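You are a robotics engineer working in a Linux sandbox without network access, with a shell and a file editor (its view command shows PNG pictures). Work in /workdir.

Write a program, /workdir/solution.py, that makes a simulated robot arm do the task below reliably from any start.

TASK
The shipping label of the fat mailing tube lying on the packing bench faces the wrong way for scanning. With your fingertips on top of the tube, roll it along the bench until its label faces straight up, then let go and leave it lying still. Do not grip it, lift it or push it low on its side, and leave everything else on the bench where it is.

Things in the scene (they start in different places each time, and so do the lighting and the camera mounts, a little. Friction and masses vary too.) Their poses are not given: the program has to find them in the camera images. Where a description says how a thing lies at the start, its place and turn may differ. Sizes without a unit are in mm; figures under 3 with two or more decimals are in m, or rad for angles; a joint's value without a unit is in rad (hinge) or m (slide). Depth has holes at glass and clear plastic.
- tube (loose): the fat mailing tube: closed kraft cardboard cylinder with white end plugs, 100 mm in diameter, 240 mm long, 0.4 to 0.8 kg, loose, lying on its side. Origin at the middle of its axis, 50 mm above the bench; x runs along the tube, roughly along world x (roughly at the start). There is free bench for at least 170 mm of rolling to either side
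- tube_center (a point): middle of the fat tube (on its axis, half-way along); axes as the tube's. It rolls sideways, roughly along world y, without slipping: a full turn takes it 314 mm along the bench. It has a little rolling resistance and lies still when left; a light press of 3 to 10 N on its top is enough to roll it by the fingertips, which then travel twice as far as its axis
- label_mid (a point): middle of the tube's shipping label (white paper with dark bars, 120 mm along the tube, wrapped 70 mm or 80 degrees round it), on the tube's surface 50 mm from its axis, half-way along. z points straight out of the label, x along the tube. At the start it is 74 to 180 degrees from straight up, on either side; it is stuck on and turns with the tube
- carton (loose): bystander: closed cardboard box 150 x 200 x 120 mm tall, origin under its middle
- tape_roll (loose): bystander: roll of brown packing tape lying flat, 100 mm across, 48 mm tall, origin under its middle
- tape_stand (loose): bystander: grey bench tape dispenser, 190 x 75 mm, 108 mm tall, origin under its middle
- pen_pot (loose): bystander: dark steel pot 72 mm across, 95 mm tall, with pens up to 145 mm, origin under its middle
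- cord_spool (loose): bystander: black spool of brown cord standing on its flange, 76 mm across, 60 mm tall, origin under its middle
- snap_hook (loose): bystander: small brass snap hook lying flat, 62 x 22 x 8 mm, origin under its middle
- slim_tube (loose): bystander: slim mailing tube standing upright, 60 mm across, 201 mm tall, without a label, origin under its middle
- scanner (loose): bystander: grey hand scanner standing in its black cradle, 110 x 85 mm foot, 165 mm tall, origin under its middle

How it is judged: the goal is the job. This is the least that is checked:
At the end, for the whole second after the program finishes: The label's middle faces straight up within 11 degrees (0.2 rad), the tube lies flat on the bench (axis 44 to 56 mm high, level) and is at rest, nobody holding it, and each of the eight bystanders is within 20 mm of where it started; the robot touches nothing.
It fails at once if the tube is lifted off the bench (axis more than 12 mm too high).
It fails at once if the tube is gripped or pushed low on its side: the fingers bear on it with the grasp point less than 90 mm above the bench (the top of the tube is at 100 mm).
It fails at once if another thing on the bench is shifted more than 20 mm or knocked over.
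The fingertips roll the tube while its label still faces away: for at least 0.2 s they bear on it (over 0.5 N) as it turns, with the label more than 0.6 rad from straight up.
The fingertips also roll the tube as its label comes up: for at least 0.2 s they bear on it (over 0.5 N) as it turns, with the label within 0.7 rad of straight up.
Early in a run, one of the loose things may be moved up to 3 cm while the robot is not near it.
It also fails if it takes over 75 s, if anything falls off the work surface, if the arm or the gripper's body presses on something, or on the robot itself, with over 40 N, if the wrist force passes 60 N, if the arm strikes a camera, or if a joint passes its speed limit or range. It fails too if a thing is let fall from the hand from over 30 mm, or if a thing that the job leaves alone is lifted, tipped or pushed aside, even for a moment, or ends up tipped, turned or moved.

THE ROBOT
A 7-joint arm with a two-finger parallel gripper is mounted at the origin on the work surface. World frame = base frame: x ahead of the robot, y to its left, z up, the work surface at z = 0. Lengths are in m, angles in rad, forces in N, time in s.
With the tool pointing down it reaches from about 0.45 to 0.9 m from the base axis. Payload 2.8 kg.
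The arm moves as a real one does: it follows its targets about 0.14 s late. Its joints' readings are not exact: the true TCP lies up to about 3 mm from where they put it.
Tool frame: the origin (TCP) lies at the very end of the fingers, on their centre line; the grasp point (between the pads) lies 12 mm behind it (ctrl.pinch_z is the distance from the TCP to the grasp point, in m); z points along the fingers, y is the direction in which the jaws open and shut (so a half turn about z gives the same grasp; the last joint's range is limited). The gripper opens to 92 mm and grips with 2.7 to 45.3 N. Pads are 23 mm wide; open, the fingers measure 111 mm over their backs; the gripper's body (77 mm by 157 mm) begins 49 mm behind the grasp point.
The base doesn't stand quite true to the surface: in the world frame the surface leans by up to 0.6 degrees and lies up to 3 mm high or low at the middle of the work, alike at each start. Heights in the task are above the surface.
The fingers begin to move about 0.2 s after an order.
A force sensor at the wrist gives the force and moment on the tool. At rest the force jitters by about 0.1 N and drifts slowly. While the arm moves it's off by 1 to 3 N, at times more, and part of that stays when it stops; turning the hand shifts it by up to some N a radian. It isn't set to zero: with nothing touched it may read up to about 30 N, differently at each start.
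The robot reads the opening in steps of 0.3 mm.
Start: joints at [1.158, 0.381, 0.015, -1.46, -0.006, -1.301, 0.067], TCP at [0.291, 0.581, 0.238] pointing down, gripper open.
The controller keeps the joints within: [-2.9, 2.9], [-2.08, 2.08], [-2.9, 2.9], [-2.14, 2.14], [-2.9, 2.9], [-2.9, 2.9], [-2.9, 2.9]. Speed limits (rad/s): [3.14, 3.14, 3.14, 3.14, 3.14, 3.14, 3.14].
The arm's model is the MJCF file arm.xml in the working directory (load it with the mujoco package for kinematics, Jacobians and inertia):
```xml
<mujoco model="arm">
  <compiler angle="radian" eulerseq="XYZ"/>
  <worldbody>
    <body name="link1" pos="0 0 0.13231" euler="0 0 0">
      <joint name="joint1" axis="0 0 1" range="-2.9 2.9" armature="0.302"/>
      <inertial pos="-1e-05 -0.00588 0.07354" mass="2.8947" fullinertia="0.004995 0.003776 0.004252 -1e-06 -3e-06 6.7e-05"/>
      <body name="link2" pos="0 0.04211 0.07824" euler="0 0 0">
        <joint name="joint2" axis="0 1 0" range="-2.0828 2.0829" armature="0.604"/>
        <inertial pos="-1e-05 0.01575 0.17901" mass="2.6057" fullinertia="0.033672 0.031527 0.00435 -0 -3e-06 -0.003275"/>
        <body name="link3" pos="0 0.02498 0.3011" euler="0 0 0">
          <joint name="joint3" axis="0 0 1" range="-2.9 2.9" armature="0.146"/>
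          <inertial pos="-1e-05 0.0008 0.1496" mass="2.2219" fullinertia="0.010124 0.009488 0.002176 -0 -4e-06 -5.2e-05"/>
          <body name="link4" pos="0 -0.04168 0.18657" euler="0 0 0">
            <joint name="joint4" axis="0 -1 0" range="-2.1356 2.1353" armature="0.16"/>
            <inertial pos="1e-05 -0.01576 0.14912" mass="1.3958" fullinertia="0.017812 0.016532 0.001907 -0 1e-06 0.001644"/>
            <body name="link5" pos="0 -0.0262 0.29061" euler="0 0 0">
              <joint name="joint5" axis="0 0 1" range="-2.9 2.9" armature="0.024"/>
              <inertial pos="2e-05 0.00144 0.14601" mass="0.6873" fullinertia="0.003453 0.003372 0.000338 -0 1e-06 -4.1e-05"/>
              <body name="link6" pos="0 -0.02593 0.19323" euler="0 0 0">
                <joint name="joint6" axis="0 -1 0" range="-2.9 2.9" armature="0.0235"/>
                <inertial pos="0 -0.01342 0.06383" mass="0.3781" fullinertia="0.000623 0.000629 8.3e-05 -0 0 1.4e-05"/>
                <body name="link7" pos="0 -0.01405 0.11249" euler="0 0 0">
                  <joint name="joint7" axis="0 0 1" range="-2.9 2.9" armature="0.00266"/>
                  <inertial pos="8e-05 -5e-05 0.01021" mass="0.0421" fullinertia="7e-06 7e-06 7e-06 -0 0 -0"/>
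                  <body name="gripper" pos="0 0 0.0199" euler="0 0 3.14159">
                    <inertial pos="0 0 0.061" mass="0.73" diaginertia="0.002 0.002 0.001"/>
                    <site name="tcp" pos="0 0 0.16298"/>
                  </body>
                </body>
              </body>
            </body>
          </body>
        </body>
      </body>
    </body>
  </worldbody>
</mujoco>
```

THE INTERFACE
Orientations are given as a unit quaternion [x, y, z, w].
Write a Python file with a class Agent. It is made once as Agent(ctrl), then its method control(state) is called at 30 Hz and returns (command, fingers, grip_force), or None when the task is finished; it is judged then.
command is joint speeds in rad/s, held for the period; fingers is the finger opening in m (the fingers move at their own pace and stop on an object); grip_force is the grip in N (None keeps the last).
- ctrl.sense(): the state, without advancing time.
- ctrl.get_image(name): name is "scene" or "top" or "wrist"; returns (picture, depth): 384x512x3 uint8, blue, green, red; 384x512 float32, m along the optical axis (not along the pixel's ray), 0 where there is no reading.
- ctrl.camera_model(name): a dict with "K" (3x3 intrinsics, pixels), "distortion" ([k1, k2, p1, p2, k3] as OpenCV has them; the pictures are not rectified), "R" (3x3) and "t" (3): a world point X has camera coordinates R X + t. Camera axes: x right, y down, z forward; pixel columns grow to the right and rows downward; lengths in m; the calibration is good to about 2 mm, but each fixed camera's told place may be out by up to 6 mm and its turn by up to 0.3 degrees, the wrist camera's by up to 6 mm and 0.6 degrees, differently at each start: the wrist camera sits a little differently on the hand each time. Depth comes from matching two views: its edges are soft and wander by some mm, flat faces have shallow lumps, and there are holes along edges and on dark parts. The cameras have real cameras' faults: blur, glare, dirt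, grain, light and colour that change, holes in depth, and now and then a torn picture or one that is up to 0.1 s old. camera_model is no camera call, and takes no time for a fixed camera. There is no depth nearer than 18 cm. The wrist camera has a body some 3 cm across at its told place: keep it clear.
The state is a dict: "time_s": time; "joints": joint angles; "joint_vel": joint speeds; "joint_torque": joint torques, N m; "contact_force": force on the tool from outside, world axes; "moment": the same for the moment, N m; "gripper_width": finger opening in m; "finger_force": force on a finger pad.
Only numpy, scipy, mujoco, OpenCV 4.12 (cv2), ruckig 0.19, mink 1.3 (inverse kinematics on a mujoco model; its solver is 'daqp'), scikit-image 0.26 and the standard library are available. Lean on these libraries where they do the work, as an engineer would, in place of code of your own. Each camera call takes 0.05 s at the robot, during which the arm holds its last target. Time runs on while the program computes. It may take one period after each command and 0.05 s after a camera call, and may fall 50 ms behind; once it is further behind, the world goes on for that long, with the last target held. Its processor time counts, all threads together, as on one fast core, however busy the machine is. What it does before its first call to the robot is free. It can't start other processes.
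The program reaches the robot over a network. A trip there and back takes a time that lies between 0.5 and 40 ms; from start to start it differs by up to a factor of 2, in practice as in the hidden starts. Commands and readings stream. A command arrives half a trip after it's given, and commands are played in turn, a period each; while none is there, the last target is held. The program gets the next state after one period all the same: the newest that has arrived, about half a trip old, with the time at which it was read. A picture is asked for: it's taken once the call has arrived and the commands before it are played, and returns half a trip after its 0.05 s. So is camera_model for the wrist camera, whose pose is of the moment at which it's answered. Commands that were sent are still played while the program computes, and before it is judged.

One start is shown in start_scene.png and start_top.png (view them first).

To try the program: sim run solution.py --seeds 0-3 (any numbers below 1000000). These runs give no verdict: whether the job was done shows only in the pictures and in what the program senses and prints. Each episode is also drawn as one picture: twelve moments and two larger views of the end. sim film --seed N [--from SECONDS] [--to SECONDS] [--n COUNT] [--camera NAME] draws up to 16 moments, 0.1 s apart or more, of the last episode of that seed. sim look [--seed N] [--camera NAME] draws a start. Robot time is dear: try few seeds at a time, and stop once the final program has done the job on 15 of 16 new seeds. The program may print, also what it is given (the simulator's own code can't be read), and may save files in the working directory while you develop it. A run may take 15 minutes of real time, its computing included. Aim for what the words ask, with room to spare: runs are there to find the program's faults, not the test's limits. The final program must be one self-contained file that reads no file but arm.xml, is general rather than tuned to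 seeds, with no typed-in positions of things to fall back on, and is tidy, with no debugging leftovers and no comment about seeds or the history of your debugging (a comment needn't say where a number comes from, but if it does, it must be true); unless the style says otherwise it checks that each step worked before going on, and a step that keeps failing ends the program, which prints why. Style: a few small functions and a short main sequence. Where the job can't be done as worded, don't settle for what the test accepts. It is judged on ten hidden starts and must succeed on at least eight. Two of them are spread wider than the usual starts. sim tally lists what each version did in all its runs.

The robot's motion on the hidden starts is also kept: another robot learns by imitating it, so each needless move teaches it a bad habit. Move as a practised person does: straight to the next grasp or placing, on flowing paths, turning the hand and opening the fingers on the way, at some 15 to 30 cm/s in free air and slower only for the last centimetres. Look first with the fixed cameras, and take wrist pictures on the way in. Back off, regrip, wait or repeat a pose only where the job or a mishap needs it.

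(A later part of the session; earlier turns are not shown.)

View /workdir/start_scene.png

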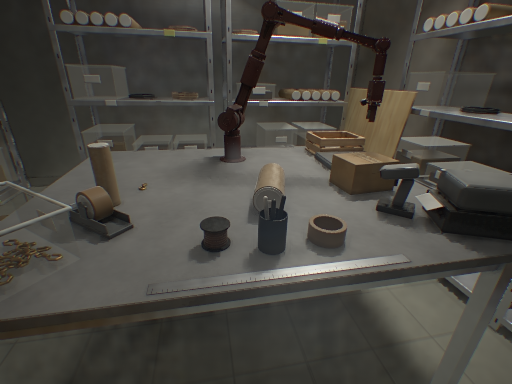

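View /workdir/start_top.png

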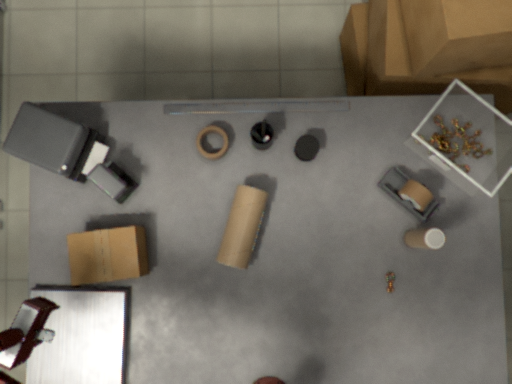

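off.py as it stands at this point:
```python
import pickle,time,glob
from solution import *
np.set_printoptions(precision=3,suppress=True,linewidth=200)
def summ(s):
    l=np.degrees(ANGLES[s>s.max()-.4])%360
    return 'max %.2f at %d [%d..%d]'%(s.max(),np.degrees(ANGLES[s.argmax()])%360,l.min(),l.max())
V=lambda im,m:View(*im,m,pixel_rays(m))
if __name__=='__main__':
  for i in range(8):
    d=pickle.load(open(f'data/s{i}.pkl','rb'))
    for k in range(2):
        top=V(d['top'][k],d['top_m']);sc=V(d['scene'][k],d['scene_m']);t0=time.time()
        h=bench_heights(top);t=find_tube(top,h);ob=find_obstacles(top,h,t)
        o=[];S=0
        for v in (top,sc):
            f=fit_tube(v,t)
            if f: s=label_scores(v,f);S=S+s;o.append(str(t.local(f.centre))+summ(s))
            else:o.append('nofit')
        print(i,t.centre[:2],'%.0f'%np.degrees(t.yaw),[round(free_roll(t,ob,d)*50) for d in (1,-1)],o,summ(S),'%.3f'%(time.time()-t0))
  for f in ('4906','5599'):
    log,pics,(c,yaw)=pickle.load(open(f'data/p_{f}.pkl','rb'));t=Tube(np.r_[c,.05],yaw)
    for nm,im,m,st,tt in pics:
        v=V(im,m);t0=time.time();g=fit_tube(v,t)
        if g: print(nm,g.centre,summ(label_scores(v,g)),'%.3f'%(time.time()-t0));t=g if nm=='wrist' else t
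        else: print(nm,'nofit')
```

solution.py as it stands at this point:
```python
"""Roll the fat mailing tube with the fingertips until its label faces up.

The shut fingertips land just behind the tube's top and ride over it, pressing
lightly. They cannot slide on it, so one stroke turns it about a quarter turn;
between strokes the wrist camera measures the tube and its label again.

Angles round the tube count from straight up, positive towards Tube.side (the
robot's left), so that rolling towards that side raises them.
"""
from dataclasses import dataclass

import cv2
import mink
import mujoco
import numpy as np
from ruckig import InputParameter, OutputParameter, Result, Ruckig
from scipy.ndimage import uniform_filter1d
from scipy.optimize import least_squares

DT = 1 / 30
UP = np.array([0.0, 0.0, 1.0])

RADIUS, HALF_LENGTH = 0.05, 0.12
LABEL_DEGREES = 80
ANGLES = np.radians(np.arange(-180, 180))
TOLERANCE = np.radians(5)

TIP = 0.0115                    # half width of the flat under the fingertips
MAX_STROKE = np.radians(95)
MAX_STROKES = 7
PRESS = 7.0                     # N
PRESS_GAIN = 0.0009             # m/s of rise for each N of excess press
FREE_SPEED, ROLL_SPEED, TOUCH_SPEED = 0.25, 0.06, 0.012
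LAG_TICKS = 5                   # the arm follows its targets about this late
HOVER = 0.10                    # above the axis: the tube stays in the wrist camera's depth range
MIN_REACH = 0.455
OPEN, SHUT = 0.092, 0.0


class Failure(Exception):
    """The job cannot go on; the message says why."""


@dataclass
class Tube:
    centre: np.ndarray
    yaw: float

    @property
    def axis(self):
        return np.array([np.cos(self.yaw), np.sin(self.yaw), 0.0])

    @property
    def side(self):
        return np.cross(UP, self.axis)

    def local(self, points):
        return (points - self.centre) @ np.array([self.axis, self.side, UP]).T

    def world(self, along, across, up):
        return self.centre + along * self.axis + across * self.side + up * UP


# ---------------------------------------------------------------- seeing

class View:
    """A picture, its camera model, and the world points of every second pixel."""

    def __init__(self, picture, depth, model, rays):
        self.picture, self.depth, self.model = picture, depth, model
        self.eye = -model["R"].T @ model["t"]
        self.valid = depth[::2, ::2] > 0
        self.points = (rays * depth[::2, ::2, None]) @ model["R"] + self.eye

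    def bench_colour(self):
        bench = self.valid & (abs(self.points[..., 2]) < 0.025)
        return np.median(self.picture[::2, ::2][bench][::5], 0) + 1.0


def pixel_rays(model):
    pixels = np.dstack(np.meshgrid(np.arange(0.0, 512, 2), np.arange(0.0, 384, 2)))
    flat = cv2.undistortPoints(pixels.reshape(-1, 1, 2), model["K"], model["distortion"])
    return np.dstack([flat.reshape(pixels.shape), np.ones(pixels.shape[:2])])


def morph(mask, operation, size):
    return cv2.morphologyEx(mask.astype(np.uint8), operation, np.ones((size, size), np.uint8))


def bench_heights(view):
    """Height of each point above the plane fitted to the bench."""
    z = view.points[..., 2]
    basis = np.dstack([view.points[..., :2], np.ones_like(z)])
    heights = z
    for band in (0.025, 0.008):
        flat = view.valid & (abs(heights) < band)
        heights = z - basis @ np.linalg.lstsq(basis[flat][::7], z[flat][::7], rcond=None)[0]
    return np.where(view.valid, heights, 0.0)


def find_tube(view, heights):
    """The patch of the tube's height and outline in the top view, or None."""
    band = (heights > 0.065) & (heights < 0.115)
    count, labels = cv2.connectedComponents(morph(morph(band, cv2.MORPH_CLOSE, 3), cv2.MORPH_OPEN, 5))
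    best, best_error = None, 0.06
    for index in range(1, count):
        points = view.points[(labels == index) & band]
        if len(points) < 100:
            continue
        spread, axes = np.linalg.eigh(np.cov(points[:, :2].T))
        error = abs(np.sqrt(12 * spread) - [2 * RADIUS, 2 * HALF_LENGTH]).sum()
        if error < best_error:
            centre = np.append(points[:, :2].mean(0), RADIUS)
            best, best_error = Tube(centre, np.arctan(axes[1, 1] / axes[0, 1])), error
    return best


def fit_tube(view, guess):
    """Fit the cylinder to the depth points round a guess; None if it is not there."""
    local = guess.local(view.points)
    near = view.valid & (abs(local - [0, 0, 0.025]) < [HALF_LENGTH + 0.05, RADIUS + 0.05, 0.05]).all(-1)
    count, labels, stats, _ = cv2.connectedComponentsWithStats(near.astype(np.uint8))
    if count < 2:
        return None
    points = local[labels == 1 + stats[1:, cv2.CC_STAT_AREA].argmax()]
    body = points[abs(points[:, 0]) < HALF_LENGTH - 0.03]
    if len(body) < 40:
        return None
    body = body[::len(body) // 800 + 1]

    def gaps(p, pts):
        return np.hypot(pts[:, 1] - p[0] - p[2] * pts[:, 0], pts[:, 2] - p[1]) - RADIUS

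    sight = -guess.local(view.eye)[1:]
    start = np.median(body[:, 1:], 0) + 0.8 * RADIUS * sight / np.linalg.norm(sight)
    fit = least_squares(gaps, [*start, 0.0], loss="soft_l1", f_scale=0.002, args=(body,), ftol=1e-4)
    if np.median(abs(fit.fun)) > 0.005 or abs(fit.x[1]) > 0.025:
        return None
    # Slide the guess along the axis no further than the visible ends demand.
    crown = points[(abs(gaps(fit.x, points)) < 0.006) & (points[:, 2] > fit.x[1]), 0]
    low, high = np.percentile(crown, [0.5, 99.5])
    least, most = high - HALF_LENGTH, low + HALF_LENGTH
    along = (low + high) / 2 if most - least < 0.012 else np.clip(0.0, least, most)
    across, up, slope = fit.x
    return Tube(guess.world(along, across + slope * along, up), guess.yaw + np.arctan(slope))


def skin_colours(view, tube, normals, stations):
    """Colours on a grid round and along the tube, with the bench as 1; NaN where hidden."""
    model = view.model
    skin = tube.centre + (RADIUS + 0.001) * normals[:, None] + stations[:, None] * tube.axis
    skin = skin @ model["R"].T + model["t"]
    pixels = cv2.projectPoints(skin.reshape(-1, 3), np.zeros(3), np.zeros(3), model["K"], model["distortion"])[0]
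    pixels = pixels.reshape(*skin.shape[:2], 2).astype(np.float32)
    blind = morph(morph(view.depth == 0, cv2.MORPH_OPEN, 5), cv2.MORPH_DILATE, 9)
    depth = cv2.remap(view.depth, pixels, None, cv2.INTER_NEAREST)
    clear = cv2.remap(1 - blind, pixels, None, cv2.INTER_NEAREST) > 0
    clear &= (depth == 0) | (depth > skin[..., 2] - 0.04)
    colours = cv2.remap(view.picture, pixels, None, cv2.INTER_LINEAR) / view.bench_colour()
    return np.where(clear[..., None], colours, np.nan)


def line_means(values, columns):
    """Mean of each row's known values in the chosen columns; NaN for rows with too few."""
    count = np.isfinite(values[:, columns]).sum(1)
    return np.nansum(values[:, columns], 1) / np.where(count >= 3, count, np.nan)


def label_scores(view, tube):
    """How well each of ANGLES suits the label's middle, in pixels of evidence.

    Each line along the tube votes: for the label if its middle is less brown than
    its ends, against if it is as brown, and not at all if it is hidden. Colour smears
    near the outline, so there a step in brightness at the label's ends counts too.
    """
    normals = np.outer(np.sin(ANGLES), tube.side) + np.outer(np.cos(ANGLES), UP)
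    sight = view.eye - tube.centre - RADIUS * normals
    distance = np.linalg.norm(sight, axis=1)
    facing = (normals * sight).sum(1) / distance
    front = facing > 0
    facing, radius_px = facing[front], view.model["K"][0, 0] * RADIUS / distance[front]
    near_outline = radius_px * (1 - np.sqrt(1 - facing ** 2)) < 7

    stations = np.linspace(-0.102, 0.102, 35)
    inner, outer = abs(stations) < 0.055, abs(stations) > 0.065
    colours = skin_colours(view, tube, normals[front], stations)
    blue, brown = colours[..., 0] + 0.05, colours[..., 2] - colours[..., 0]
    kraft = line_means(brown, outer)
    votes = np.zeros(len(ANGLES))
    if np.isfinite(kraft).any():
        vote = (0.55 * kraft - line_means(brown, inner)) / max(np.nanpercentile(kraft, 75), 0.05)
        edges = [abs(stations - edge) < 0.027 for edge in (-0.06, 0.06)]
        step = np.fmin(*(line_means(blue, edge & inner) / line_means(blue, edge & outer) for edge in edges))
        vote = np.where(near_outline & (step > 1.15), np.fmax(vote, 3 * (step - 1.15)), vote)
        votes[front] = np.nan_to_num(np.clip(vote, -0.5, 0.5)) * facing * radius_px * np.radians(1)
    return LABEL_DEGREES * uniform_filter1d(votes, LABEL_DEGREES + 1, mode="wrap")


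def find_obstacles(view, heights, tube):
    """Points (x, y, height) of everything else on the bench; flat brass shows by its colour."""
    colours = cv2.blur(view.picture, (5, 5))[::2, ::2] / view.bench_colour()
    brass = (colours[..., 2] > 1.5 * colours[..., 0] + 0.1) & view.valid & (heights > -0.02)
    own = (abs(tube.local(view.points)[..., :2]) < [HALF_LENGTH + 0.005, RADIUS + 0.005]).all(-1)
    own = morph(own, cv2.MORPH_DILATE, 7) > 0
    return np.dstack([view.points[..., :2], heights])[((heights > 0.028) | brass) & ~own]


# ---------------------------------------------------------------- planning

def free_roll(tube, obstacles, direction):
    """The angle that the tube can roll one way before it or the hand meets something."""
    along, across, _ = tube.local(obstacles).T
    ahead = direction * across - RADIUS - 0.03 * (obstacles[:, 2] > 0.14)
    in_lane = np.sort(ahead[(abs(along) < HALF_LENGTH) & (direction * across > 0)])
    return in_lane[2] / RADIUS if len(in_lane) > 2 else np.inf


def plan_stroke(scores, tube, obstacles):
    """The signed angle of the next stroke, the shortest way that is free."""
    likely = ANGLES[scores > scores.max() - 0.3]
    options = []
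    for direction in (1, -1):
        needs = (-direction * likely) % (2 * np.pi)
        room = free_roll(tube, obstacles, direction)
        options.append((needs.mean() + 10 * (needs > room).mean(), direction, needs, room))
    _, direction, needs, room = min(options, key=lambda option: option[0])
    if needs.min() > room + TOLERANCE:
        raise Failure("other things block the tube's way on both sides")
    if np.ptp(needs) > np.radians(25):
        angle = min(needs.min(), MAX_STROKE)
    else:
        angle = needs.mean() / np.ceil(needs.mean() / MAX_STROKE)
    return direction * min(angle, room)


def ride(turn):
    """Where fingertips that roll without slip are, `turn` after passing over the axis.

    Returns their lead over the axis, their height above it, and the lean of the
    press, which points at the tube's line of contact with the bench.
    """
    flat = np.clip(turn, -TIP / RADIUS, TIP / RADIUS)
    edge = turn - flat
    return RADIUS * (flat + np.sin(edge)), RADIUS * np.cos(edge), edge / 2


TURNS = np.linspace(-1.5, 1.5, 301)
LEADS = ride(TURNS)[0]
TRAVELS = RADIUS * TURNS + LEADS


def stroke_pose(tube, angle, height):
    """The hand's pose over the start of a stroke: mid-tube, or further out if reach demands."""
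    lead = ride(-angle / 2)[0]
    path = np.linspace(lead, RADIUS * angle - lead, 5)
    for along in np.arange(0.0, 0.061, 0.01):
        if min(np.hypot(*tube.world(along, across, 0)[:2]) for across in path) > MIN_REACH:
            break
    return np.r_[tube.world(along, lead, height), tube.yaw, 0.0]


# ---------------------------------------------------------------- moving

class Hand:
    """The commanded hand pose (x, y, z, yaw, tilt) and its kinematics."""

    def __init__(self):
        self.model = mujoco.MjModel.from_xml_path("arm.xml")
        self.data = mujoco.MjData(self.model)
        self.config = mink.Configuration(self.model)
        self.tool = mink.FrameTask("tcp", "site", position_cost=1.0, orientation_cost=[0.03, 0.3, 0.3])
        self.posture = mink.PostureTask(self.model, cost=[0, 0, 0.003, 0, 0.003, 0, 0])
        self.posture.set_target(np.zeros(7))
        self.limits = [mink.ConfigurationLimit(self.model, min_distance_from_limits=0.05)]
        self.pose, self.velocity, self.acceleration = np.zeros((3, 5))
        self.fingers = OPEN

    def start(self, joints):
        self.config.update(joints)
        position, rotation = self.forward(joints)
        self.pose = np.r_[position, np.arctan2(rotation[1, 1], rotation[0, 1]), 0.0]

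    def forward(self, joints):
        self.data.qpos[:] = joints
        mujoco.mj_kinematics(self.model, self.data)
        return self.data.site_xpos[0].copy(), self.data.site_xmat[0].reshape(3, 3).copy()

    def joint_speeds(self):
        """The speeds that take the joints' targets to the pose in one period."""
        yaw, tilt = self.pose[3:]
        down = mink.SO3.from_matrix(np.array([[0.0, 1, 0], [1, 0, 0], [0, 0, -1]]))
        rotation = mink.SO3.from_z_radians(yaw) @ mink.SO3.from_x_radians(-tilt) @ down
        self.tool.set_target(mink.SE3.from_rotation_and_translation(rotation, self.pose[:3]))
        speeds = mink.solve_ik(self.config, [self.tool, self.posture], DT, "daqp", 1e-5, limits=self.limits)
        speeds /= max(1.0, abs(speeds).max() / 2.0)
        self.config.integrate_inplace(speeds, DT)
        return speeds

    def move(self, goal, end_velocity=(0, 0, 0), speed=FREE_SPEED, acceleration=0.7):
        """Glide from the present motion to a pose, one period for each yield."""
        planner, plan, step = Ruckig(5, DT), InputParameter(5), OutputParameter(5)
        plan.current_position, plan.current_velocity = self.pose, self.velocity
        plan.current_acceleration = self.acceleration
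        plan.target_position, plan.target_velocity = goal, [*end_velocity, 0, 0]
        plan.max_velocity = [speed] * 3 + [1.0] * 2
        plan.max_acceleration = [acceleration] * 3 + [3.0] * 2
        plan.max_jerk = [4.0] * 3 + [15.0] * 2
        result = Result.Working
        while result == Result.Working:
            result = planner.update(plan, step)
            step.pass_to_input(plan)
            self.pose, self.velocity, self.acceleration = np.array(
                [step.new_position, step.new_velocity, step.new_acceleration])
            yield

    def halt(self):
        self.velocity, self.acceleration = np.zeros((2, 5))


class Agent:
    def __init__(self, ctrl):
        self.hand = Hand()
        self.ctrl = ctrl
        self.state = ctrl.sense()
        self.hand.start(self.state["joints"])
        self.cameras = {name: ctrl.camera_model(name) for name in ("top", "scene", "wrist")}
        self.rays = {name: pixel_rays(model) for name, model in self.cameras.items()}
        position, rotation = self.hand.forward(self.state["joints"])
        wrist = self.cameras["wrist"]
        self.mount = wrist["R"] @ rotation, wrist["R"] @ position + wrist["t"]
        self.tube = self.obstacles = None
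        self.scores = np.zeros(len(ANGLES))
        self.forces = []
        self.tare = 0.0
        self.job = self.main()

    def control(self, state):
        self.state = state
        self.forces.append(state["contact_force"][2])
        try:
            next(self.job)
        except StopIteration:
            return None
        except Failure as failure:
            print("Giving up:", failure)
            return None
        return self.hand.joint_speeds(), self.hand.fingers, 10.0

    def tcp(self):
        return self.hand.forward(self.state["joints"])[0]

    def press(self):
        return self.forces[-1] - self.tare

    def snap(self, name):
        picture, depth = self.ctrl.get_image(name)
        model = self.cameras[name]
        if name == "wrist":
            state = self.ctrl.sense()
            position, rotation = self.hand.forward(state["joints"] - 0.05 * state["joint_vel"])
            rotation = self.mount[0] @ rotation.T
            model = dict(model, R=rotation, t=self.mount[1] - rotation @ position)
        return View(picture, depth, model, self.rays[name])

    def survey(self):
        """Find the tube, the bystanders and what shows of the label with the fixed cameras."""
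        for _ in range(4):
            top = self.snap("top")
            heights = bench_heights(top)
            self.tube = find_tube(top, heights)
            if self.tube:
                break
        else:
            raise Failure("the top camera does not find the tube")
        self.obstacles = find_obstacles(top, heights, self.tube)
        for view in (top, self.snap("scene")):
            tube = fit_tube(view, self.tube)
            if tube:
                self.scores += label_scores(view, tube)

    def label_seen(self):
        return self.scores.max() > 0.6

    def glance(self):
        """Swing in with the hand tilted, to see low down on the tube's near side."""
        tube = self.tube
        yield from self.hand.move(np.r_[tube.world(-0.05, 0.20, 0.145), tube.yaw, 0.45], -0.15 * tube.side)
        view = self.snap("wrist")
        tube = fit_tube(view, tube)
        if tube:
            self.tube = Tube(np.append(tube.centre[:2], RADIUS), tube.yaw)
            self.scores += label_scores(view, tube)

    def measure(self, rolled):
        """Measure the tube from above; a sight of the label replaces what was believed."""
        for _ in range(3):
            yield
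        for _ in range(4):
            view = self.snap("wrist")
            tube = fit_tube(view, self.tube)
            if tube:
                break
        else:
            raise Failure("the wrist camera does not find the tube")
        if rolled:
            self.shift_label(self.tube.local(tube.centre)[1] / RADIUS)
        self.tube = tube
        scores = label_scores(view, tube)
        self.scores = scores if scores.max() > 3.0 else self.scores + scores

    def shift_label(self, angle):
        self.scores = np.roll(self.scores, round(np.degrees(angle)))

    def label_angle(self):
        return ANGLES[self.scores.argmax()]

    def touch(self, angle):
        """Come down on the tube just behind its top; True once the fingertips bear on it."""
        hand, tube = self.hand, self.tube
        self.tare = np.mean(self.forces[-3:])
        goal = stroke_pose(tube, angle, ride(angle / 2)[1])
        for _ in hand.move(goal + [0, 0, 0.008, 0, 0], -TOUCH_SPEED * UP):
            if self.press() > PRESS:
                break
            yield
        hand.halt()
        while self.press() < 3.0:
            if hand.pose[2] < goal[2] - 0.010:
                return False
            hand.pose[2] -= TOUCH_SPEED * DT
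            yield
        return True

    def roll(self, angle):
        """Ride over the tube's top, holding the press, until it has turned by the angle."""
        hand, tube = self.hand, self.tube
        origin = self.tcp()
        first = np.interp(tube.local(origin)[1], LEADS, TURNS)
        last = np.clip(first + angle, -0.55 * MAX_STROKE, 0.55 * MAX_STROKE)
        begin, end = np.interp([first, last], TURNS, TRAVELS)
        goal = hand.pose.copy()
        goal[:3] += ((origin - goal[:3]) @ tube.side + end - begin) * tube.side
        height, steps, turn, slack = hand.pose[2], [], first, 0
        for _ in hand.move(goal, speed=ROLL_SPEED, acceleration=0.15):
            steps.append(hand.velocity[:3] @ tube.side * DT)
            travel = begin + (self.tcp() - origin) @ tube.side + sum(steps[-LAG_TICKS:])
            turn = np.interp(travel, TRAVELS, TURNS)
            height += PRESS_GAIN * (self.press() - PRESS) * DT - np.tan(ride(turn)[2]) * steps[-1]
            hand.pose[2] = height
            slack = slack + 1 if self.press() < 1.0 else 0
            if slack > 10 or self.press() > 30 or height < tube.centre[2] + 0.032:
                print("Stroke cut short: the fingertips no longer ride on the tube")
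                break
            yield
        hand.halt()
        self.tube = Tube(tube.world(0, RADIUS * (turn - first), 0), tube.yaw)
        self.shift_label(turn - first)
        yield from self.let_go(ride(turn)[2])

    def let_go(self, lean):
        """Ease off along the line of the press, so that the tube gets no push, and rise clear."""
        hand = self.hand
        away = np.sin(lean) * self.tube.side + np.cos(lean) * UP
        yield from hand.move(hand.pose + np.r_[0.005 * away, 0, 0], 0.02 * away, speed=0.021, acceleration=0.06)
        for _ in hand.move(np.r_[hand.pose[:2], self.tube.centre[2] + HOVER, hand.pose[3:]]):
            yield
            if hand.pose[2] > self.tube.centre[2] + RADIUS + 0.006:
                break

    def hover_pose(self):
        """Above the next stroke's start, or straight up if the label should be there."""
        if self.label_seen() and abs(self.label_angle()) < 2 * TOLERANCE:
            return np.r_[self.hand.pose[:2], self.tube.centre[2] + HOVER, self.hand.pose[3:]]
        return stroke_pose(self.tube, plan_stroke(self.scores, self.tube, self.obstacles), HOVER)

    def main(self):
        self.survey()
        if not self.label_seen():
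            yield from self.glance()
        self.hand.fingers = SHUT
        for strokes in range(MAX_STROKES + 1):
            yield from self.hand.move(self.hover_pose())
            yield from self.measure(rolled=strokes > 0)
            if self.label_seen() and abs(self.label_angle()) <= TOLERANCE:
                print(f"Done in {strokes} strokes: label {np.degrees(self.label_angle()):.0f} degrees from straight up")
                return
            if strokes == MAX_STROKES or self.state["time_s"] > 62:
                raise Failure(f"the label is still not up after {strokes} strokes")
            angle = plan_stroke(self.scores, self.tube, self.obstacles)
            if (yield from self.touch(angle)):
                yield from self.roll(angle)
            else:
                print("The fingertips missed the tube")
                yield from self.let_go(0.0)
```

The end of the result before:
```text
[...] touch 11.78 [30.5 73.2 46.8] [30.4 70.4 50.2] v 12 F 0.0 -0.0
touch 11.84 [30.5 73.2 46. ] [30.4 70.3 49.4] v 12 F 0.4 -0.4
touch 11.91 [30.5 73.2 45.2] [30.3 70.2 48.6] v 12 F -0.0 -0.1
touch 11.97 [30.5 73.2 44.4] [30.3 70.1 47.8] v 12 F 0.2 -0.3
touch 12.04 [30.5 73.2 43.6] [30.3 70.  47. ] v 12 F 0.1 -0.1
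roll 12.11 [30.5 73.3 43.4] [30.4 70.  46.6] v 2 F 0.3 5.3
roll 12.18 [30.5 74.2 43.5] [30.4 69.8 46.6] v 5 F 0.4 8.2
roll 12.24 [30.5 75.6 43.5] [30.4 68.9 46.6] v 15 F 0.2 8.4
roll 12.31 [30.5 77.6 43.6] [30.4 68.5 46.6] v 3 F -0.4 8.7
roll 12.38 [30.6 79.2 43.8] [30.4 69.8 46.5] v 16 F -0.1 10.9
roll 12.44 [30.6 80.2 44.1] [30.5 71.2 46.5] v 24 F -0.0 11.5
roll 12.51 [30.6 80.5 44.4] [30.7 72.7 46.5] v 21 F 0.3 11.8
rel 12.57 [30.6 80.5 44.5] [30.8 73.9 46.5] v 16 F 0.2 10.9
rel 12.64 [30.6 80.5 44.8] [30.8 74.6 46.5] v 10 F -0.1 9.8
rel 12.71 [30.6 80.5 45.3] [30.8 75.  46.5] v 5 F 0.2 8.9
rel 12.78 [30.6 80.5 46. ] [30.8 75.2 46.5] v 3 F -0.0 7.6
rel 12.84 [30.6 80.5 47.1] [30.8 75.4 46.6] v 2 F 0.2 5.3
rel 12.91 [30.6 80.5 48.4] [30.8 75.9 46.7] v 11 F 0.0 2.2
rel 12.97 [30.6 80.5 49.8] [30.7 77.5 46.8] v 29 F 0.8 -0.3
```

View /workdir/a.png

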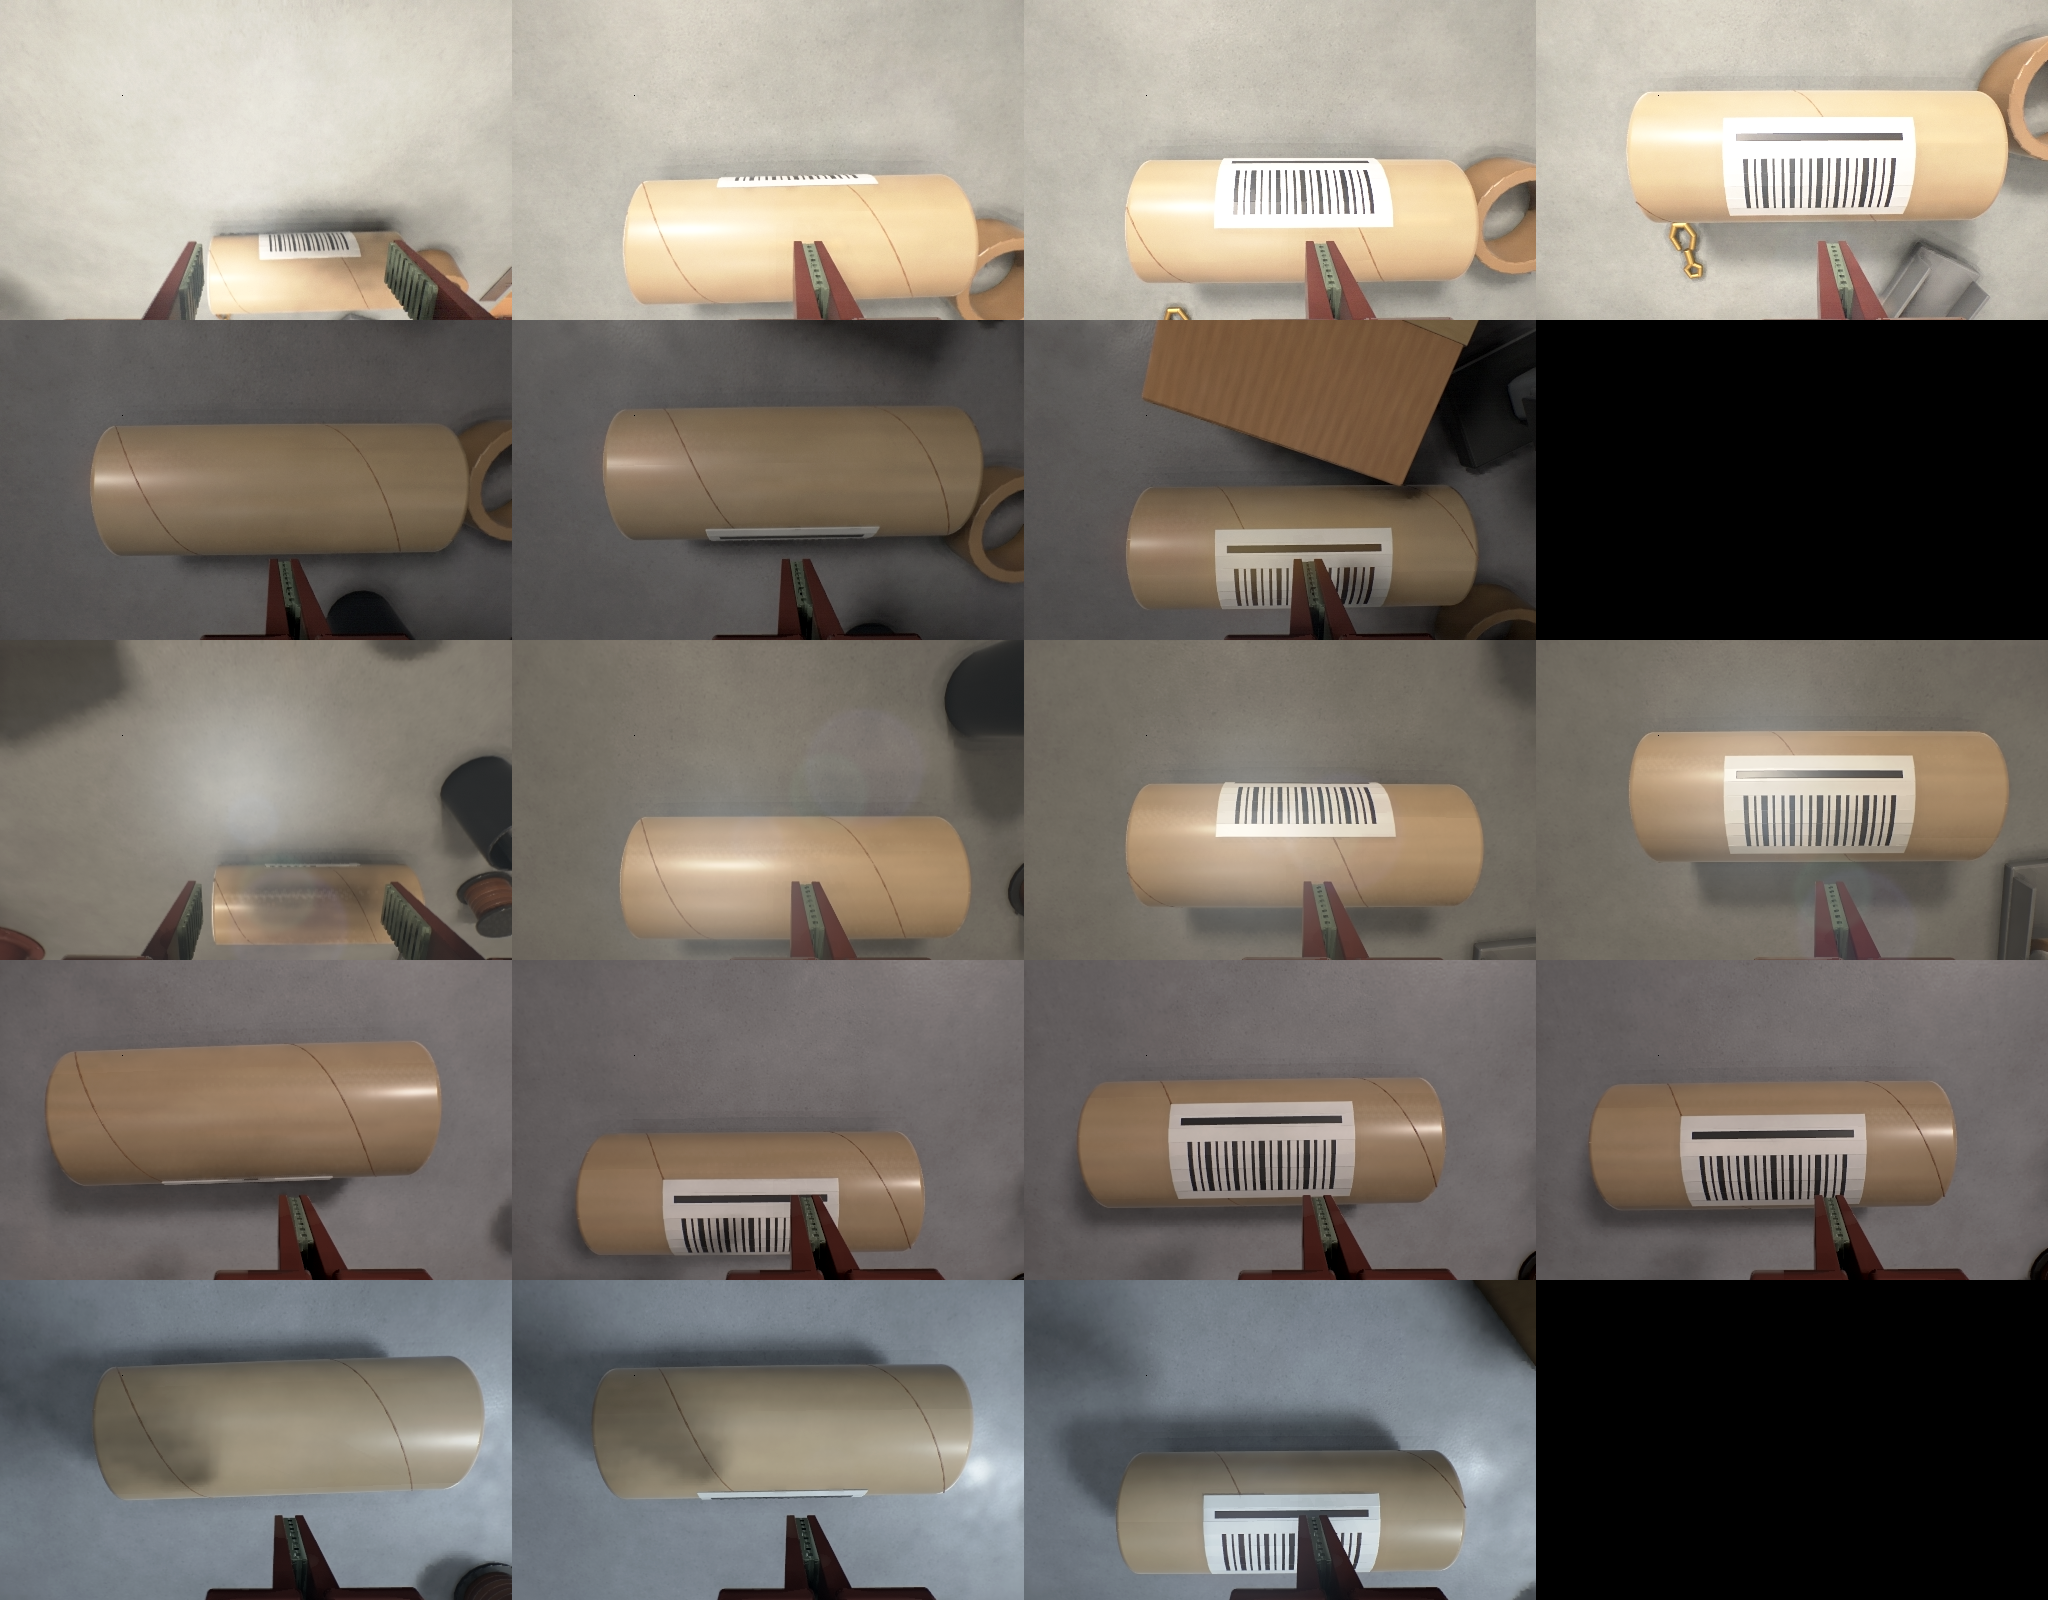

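```bash
cd /workdir; python - <<'E'
s=open('solution.py').read()
def rep(a,b):
    global s
    assert s.count(a)==1,a
    s=s.replace(a,b)
a=s.index('    stations = np.linspace(-0.102');b=s.index('    return LABEL_DEGREES * uniform')
s=s[:a]+'''    stations = np.linspace(-0.093, 0.093, 42)
    colours = skin_colours(view, tube, normals[front], stations)
    blue, brown = colours[..., 0] + 0.05, colours[..., 2] - colours[..., 0]
    kraft = line_means(brown, abs(stations) > 0.065)
    if not np.isfinite(kraft).any():
        return np.zeros(len(ANGLES))
    pale, bright = [], []
    for outward in (-stations, stations):
        inside, outside = abs(outward - 0.041) < 0.014, outward > 0.065
        pale.append(0.6 * line_means(brown, outside) - line_means(brown, inside))
        bright.append(line_means(blue, inside) / line_means(blue, outside) - 1.15)
    pale, bright = np.fmin(*pale) / max(np.nanpercentile(kraft, 75), 0.05), np.fmin(*bright)
    vote = np.where(near_outline & (bright > 0), np.fmax(pale, 3 * bright), pale)
    votes = np.zeros(len(ANGLES))
    votes[front] = np.nan_to_num(np.clip(vote, -0.4, 0.4)) * facing * radius_px * np.radians(1)
'''+s[b:]
rep('''    Each line along the tube votes: for the label if its middle is less brown than
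    its ends, against if it is as brown, and not at all if it is hidden. Colour smears
    near the outline, so there a step in brightness at the label's ends counts too.
''','''    Each line along the tube votes: for the label if it stops being brown at both of
    the label's ends (glare makes no such steps), against if it stays brown, and not at
    all if it is hidden. Colour smears near the outline, so there brightness counts too.
''')
rep('''        self.valid = depth[::2, ::2] > 0
''','''        self.valid = depth[::2, ::2] > 0
        self.holes = morph(depth == 0, cv2.MORPH_OPEN, 5)
''')
rep('morph(morph(view.depth == 0, cv2.MORPH_OPEN, 5), cv2.MORPH_DILATE, 9)','morph(view.holes, cv2.MORPH_DILATE, 9)')
rep('''def find_obstacles(''','''def fingertip_offset(view, mount):
    """How far below their told place the shut fingertips show to the wrist camera, in m.

    They are too near to have depth, so they stand out as a hole. Returns 0 if it is not found.
    """
    edge = mount[0] @ [TIP, 0.0, 0.0] + mount[1]
    column, row = np.rint(view.model["K"] @ edge / edge[2])[:2].astype(int)
    window = view.holes[row - 22:row + 23, column - 25:column + 26]
    rows = np.sort(22.5 - np.cumprod(window[::-1], 0).sum(0))[:18]
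    offset = np.median(rows)
    return offset * edge[2] / view.model["K"][1, 1] if abs(offset) < 18 else 0.0


def find_obstacles(''')
rep('''    flat = np.clip(turn, -TIP / RADIUS, TIP / RADIUS)
    edge = turn - flat
    return RADIUS * (flat + np.sin(edge)), RADIUS * np.cos(edge), edge / 2
''','''    flat = np.clip(turn, -TIP / RADIUS, TIP / RADIUS)
    edge = turn - flat
    sink = np.interp(abs(edge), [0.05, 0.16], [0.0, EDGE_SINK])
    return RADIUS * (flat + np.sin(edge)), RADIUS * np.cos(edge) - sink, edge / 2
''')
rep('''MAX_STROKE = np''','''EDGE_SINK = 0.001               # riding on their edge they sink in this much deeper (measured)
STROKE_GAIN = 1.04              # strokes turn the tube a little less than planned (measured)
MAX_STROKE = np''')
rep("TOLERANCE = np.radians(5)","TOLERANCE = np.radians(6)")
rep("10 * (needs > room).mean()","10 * (needs > room + TOLERANCE).mean()")
rep("goal + [0, 0, 0.008, 0, 0]","goal + [0, 0, 0.007, 0, 0]")
rep("goal[2] - 0.010","goal[2] - 0.011")
a=s.index('        last = np.clip(first');b=s.index('        hand.halt()\n        self.tube = Tube(tube.world(0, RADIUS')
s=s[:a]+'''        last = np.clip(first + STROKE_GAIN * angle, -0.56 * MAX_STROKE, 0.56 * MAX_STROKE)
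        begin, end = np.interp([first, last], TURNS, TRAVELS)
        goal = hand.pose.copy()
        goal[:3] += ((origin - goal[:3]) @ tube.side + end - begin) * tube.side
        axis_height = hand.pose[2] - ride(first)[1]
        lowest = axis_height + ride(MAX_STROKE / 2)[1] - 0.007
        steps, turn, slack = [], first, 0
        for _ in hand.move(goal, speed=ROLL_SPEED, acceleration=0.15):
            steps.append(hand.velocity[:3] @ tube.side * DT)
            travel = begin + (self.tcp() - origin) @ tube.side + sum(steps[-LAG_TICKS:])
            turn = np.interp(travel, TRAVELS, TURNS)
            axis_height += PRESS_GAIN * (self.press() - PRESS) * DT
            hand.pose[2] = axis_height + ride(turn)[1]
            slack = slack + 1 if self.press() < 1.0 else 0
            if slack > 10 or self.press() > 30 or hand.pose[2] < lowest:
                print("Stroke cut short: the fingertips no longer ride on the tube")
                break
            yield
'''+s[b:]
a=s.index('    def snap(');b=s.index('    def survey')
s=s[:a]+'''    def snap(self, name):
        picture, depth = self.ctrl.get_image(name)
        model = self.cameras[name]
        if name == "wrist":
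            state = self.ctrl.sense()
            position, rotation = self.hand.forward(state["joints"] - 0.05 * state["joint_vel"])
            rotation = self.mount[0] @ rotation.T
            shift = self.mount[1] - rotation @ position
            if state["gripper_width"] < 0.01:
                shift[1] += fingertip_offset(depth, model["K"], self.mount)
            model = dict(model, R=rotation, t=shift)
        return View(picture, depth, model, self.rays[name])

'''+s[b:]
rep('''        self.holes = morph(depth == 0, cv2.MORPH_OPEN, 5)
''','')
rep('morph(view.holes, cv2.MORPH_DILATE, 9)','morph(depth_holes(view.depth), cv2.MORPH_DILATE, 9)')
rep('def fingertip_offset(view, mount)','def fingertip_offset(depth, intrinsics, mount)')
rep('np.rint(view.model["K"] @ edge','np.rint(intrinsics @ edge')
rep('window = view.holes[','window = depth_holes(depth)[')
rep('edge[2] / view.model["K"][1, 1]','edge[2] / intrinsics[1, 1]')
rep('def bench_heights','''def depth_holes(depth):
    return morph(depth == 0, cv2.MORPH_OPEN, 5)


def bench_heights''')
a=s.index('    def measure(');b=s.index('    def shift_label')
s=s[:a]+'''    def measure(self, rolled):
        """Measure the tube from above; a clear sight of the label replaces what was believed."""
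        yield from wait(3)
        for _ in range(4):
            view = self.snap("wrist")
            tube = fit_tube(view, self.tube)
            if tube:
                break
        else:
            raise Failure("the wrist camera does not find the tube")
        if rolled:
            self.shift_label(self.tube.local(tube.centre)[1] / RADIUS)
        self.tube = tube
        scores = label_scores(view, tube)
        self.in_sight = scores.max() > CLEAR_SCORE
        self.scores = scores if self.in_sight else 0.5 * self.scores + scores

    def finished(self):
        """True if the label is up, and is seen to stay there."""
        for _ in range(5):
            before = self.label_angle()
            if abs(before) > TOLERANCE or not self.label_seen():
                return False
            yield from wait(6)
            yield from self.measure(rolled=True)
            if self.in_sight and abs(self.label_angle() - before) < np.radians(1.5):
                return abs(self.label_angle()) <= TOLERANCE + np.radians(1.5)
        raise Failure("the label is not seen to stay on top")

'''+s[b:]
rep("self.scores.max() > 0.6","self.scores.max() > FAINT_SCORE")
rep("TOLERANCE = np.radians(6)\n","TOLERANCE = np.radians(6)\nFAINT_SCORE, CLEAR_SCORE = 0.5, 2.5\n")
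rep("        self.forces = []\n","        self.in_sight = False\n        self.forces = []\n")
rep("            if self.label_seen() and abs(self.label_angle()) <= TOLERANCE:\n","            if (yield from self.finished()):\n")
rep('''class Hand:''','''def wait(periods):
    for _ in range(periods):
        yield


class Hand:''')
open('solution.py','w').write(s)
E
cat > off2.py <<'E'
from off import *
mount=(np.array([[-0.0009,-0.9576,-0.2881],[1.,-0.0005,-0.0014],[0.0012,-0.2881,0.9576]]).T,);mount+=(-mount[0]@[0.076,-0.0175,-0.1432],)
import sys
for f in sorted(glob.glob('data/r_*.pkl')):
    if len(sys.argv)>1 and f[7:-4] not in sys.argv: continue
    log,pics=pickle.load(open(f,'rb'));print(f);t=None
    for n,im,m,tt,u,ph in pics:
        v=V(im,m);t=Tube(*u) if u else find_tube(v,bench_heights(v));g=fit_tube(v,t)
        print('  ',n,'%.1f'%tt,summ(label_scores(v,g)) if g else 'nofit','%.1f'%(1e3*fingertip_offset(im[1],m['K'],mount)) if n=='wrist' else '')
E
OMP_NUM_THREADS=1 python off2.py;python off.py | head -16
```

```text
data/r_4097.pkl
   top 0.0 max 0.55 at 272 [264..277] 
   scene 0.0 max 0.23 at 273 [81..292] 
   wrist 3.7 max 0.61 at 272 [269..275] 1.0
   wrist 10.1 max 27.18 at 354 [353..355] 0.7
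   wrist 13.8 max 34.79 at 6 [5..7] 0.7
   wrist 17.8 max 33.41 at 359 [358..359] 0.7
data/r_4900.pkl
   top 0.0 max 0.00 at 130 [104..262] 
   scene 0.0 max 0.00 at 180 [56..246] 
   wrist 2.1 max 0.51 at 160 [148..170] 0.0
   wrist 3.3 max 0.00 at 145 [127..297] -2.7
   wrist 9.1 max 11.96 at 80 [79..81] -3.2
   wrist 14.6 max 36.97 at 2 [1..3] -2.7
data/r_5047.pkl
   top 0.0 max 0.00 at 180 [103..262] 
   scene 0.0 max 0.68 at 211 [202..222] 
   wrist 3.1 max 0.00 at 180 [113..265] -0.2
   wrist 8.7 max 2.08 at 278 [275..280] 0.2
   wrist 14.4 max 24.59 at 357 [356..358] 0.2
data/r_5573.pkl
   top 0.0 max 0.16 at 111 [104..261] 
   scene 0.0 max 0.00 at 241 [62..271] 
   wrist 2.4 max 8.14 at 115 [113..117] 0.0
   wrist 3.6 max 3.21 at 114 [112..116] 3.7
   wrist 9.0 max 24.48 at 56 [55..57] 3.7
   wrist 14.3 max 33.41 at 1 [0..3] 4.2
data/r_5609.pkl
   top 0.0 max 1.63 at 275 [270..279] 
   scene 0.0 max 1.21 at 276 [267..284] 
   wrist 2.8 max 1.93 at 277 [274..280] -4.7
   wrist 8.6 max 25.87 at 357 [356..358] -4.7
data/r_5643.pkl
   top 0.0 max 0.00 at 180 [109..263] 
   scene 0.0 max 0.00 at 180 [121..308] 
   wrist 2.2 max 4.67 at 46 [35..56] 0.0
   wrist 3.4 max 0.16 at 130 [122..287] 3.7
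   wrist 9.5 max 21.07 at 64 [62..65] 3.2
   wrist 14.6 max 36.81 at 2 [1..3] 2.7
data/r_5884.pkl
   top 0.0 max 0.00 at 124 [97..259] 
   scene 0.0 max 1.12 at 223 [216..234] 
   wrist 2.5 max 0.00 at 180 [118..270] 2.5
   wrist 8.1 max 2.78 at 284 [281..286] 1.7
   wrist 13.9 max 11.49 at 356 [354..356] 2.7
0 [ 0.557 -0.106] 2 [423, 188] ['[ 0.    -0.003  0.007]max 0.16 at 111 [104..261]', '[-0.006 -0.005  0.011]max 0.00 at 112 [73..271]'] max 0.16 at 111 [104..254] 0.077
0 [ 0.558 -0.108] 3 [428, 224] ['[-0.003 -0.002  0.006]max 0.20 at 113 [99..259]', '[-0.002 -0.004  0.011]max 0.00 at 113 [70..268]'] max 0.20 at 113 [99..253] 0.063
1 [0.588 0.173] 16 [137, 68] ['[-0.     0.003  0.008]max 0.00 at 124 [97..259]', '[ 0.006 -0.007 -0.004]max 1.27 at 225 [217..236]'] max 1.27 at 225 [217..236] 0.063
1 [0.586 0.173] 17 [136, 75] ['[0.001 0.002 0.008]max 0.00 at 124 [99..260]', '[ 0.011 -0.008 -0.003]max 0.96 at 222 [213..232]'] max 0.96 at 222 [213..232] 0.058
2 [ 0.564 -0.055] -25 [345, 296] ['[-0.    -0.001  0.006]max 0.00 at 180 [109..263]', '[-0.007 -0.003  0.   ]max 0.00 at 158 [119..308]'] max 0.00 at 158 [122..263] 0.059
2 [ 0.564 -0.055] -26 [275, 297] ['[ 0.    -0.001  0.007]max 0.00 at 131 [105..258]', '[-0.004 -0.003  0.   ]max 0.00 at 180 [119..308]'] max 0.00 at 159 [122..258] 0.054
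3 [ 0.41  -0.123] 1 [443, 219] ['[-0.    -0.003  0.009]max 0.55 at 272 [264..277]', '[0.004 0.003 0.001]max 0.29 at 272 [84..292]'] max 0.84 at 272 [266..276] 0.057
3 [ 0.413 -0.122] 1 [444, 221] ['[ 0.    -0.004  0.008]max 0.80 at 273 [265..279]', '[-0.001  0.001  0.001]max 0.23 at 272 [80..291]'] max 1.02 at 273 [267..277] 0.063
4 [ 0.49  -0.032] 8 [359, 292] ['[ 0.003 -0.002  0.001]max 0.00 at 130 [104..262]', '[ 0.013 -0.004  0.008]max 0.00 at 92 [57..249]'] max 0.00 at 130 [104..247] 0.064
4 [ 0.492 -0.032] 7 [364, 294] ['[ 0.    -0.     0.001]max 0.00 at 130 [102..259]', '[ 0.004 -0.004  0.008]max 0.00 at 180 [57..249]'] max 0.00 at 130 [102..246] 0.065
5 [0.561 0.096] -2 [190, 406] ['[0.003 0.003 0.006]max 1.63 at 275 [270..279]', '[ 0.004 -0.     0.002]max 1.41 at 275 [266..284]'] max 3.04 at 275 [272..278] 0.064
5 [0.56  0.096] -2 [191, 405] ['[0.003 0.003 0.006]max 1.67 at 276 [271..280]', '[0.001 0.    0.001]max 1.26 at 276 [267..284]'] max 2.93 at 276 [273..278] 0.063
6 [ 0.488 -0.019] 15 [366, 351] ['[-0.001 -0.     0.009]max 2.70 at 75 [68..79]', '[0.005 0.004 0.002]max 0.00 at 79 [25..229]'] max 2.69 at 75 [68..79] 0.061
6 [ 0.485 -0.02 ] 15 [348, 352] ['[-0.    -0.001  0.008]max 2.53 at 76 [70..81]', '[0.007 0.004 0.002]max 0.00 at 180 [27..233]'] max 2.53 at 76 [70..81] 0.060
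7 [0.505 0.031] 32 [396, 378] ['[-0.002 -0.001  0.003]max 0.00 at 180 [103..262]', '[0.01  0.003 0.006]max 0.63 at 211 [201..222]'] max 0.63 at 211 [201..222] 0.063
7 [0.504 0.032] 33 [365, 378] ['[-0.001 -0.001  0.002]max 0.00 at 128 [102..260]', '[0.005 0.002 0.007]max 0.69 at 209 [200..221]'] max 0.69 at 209 [200..221] 0.063
```

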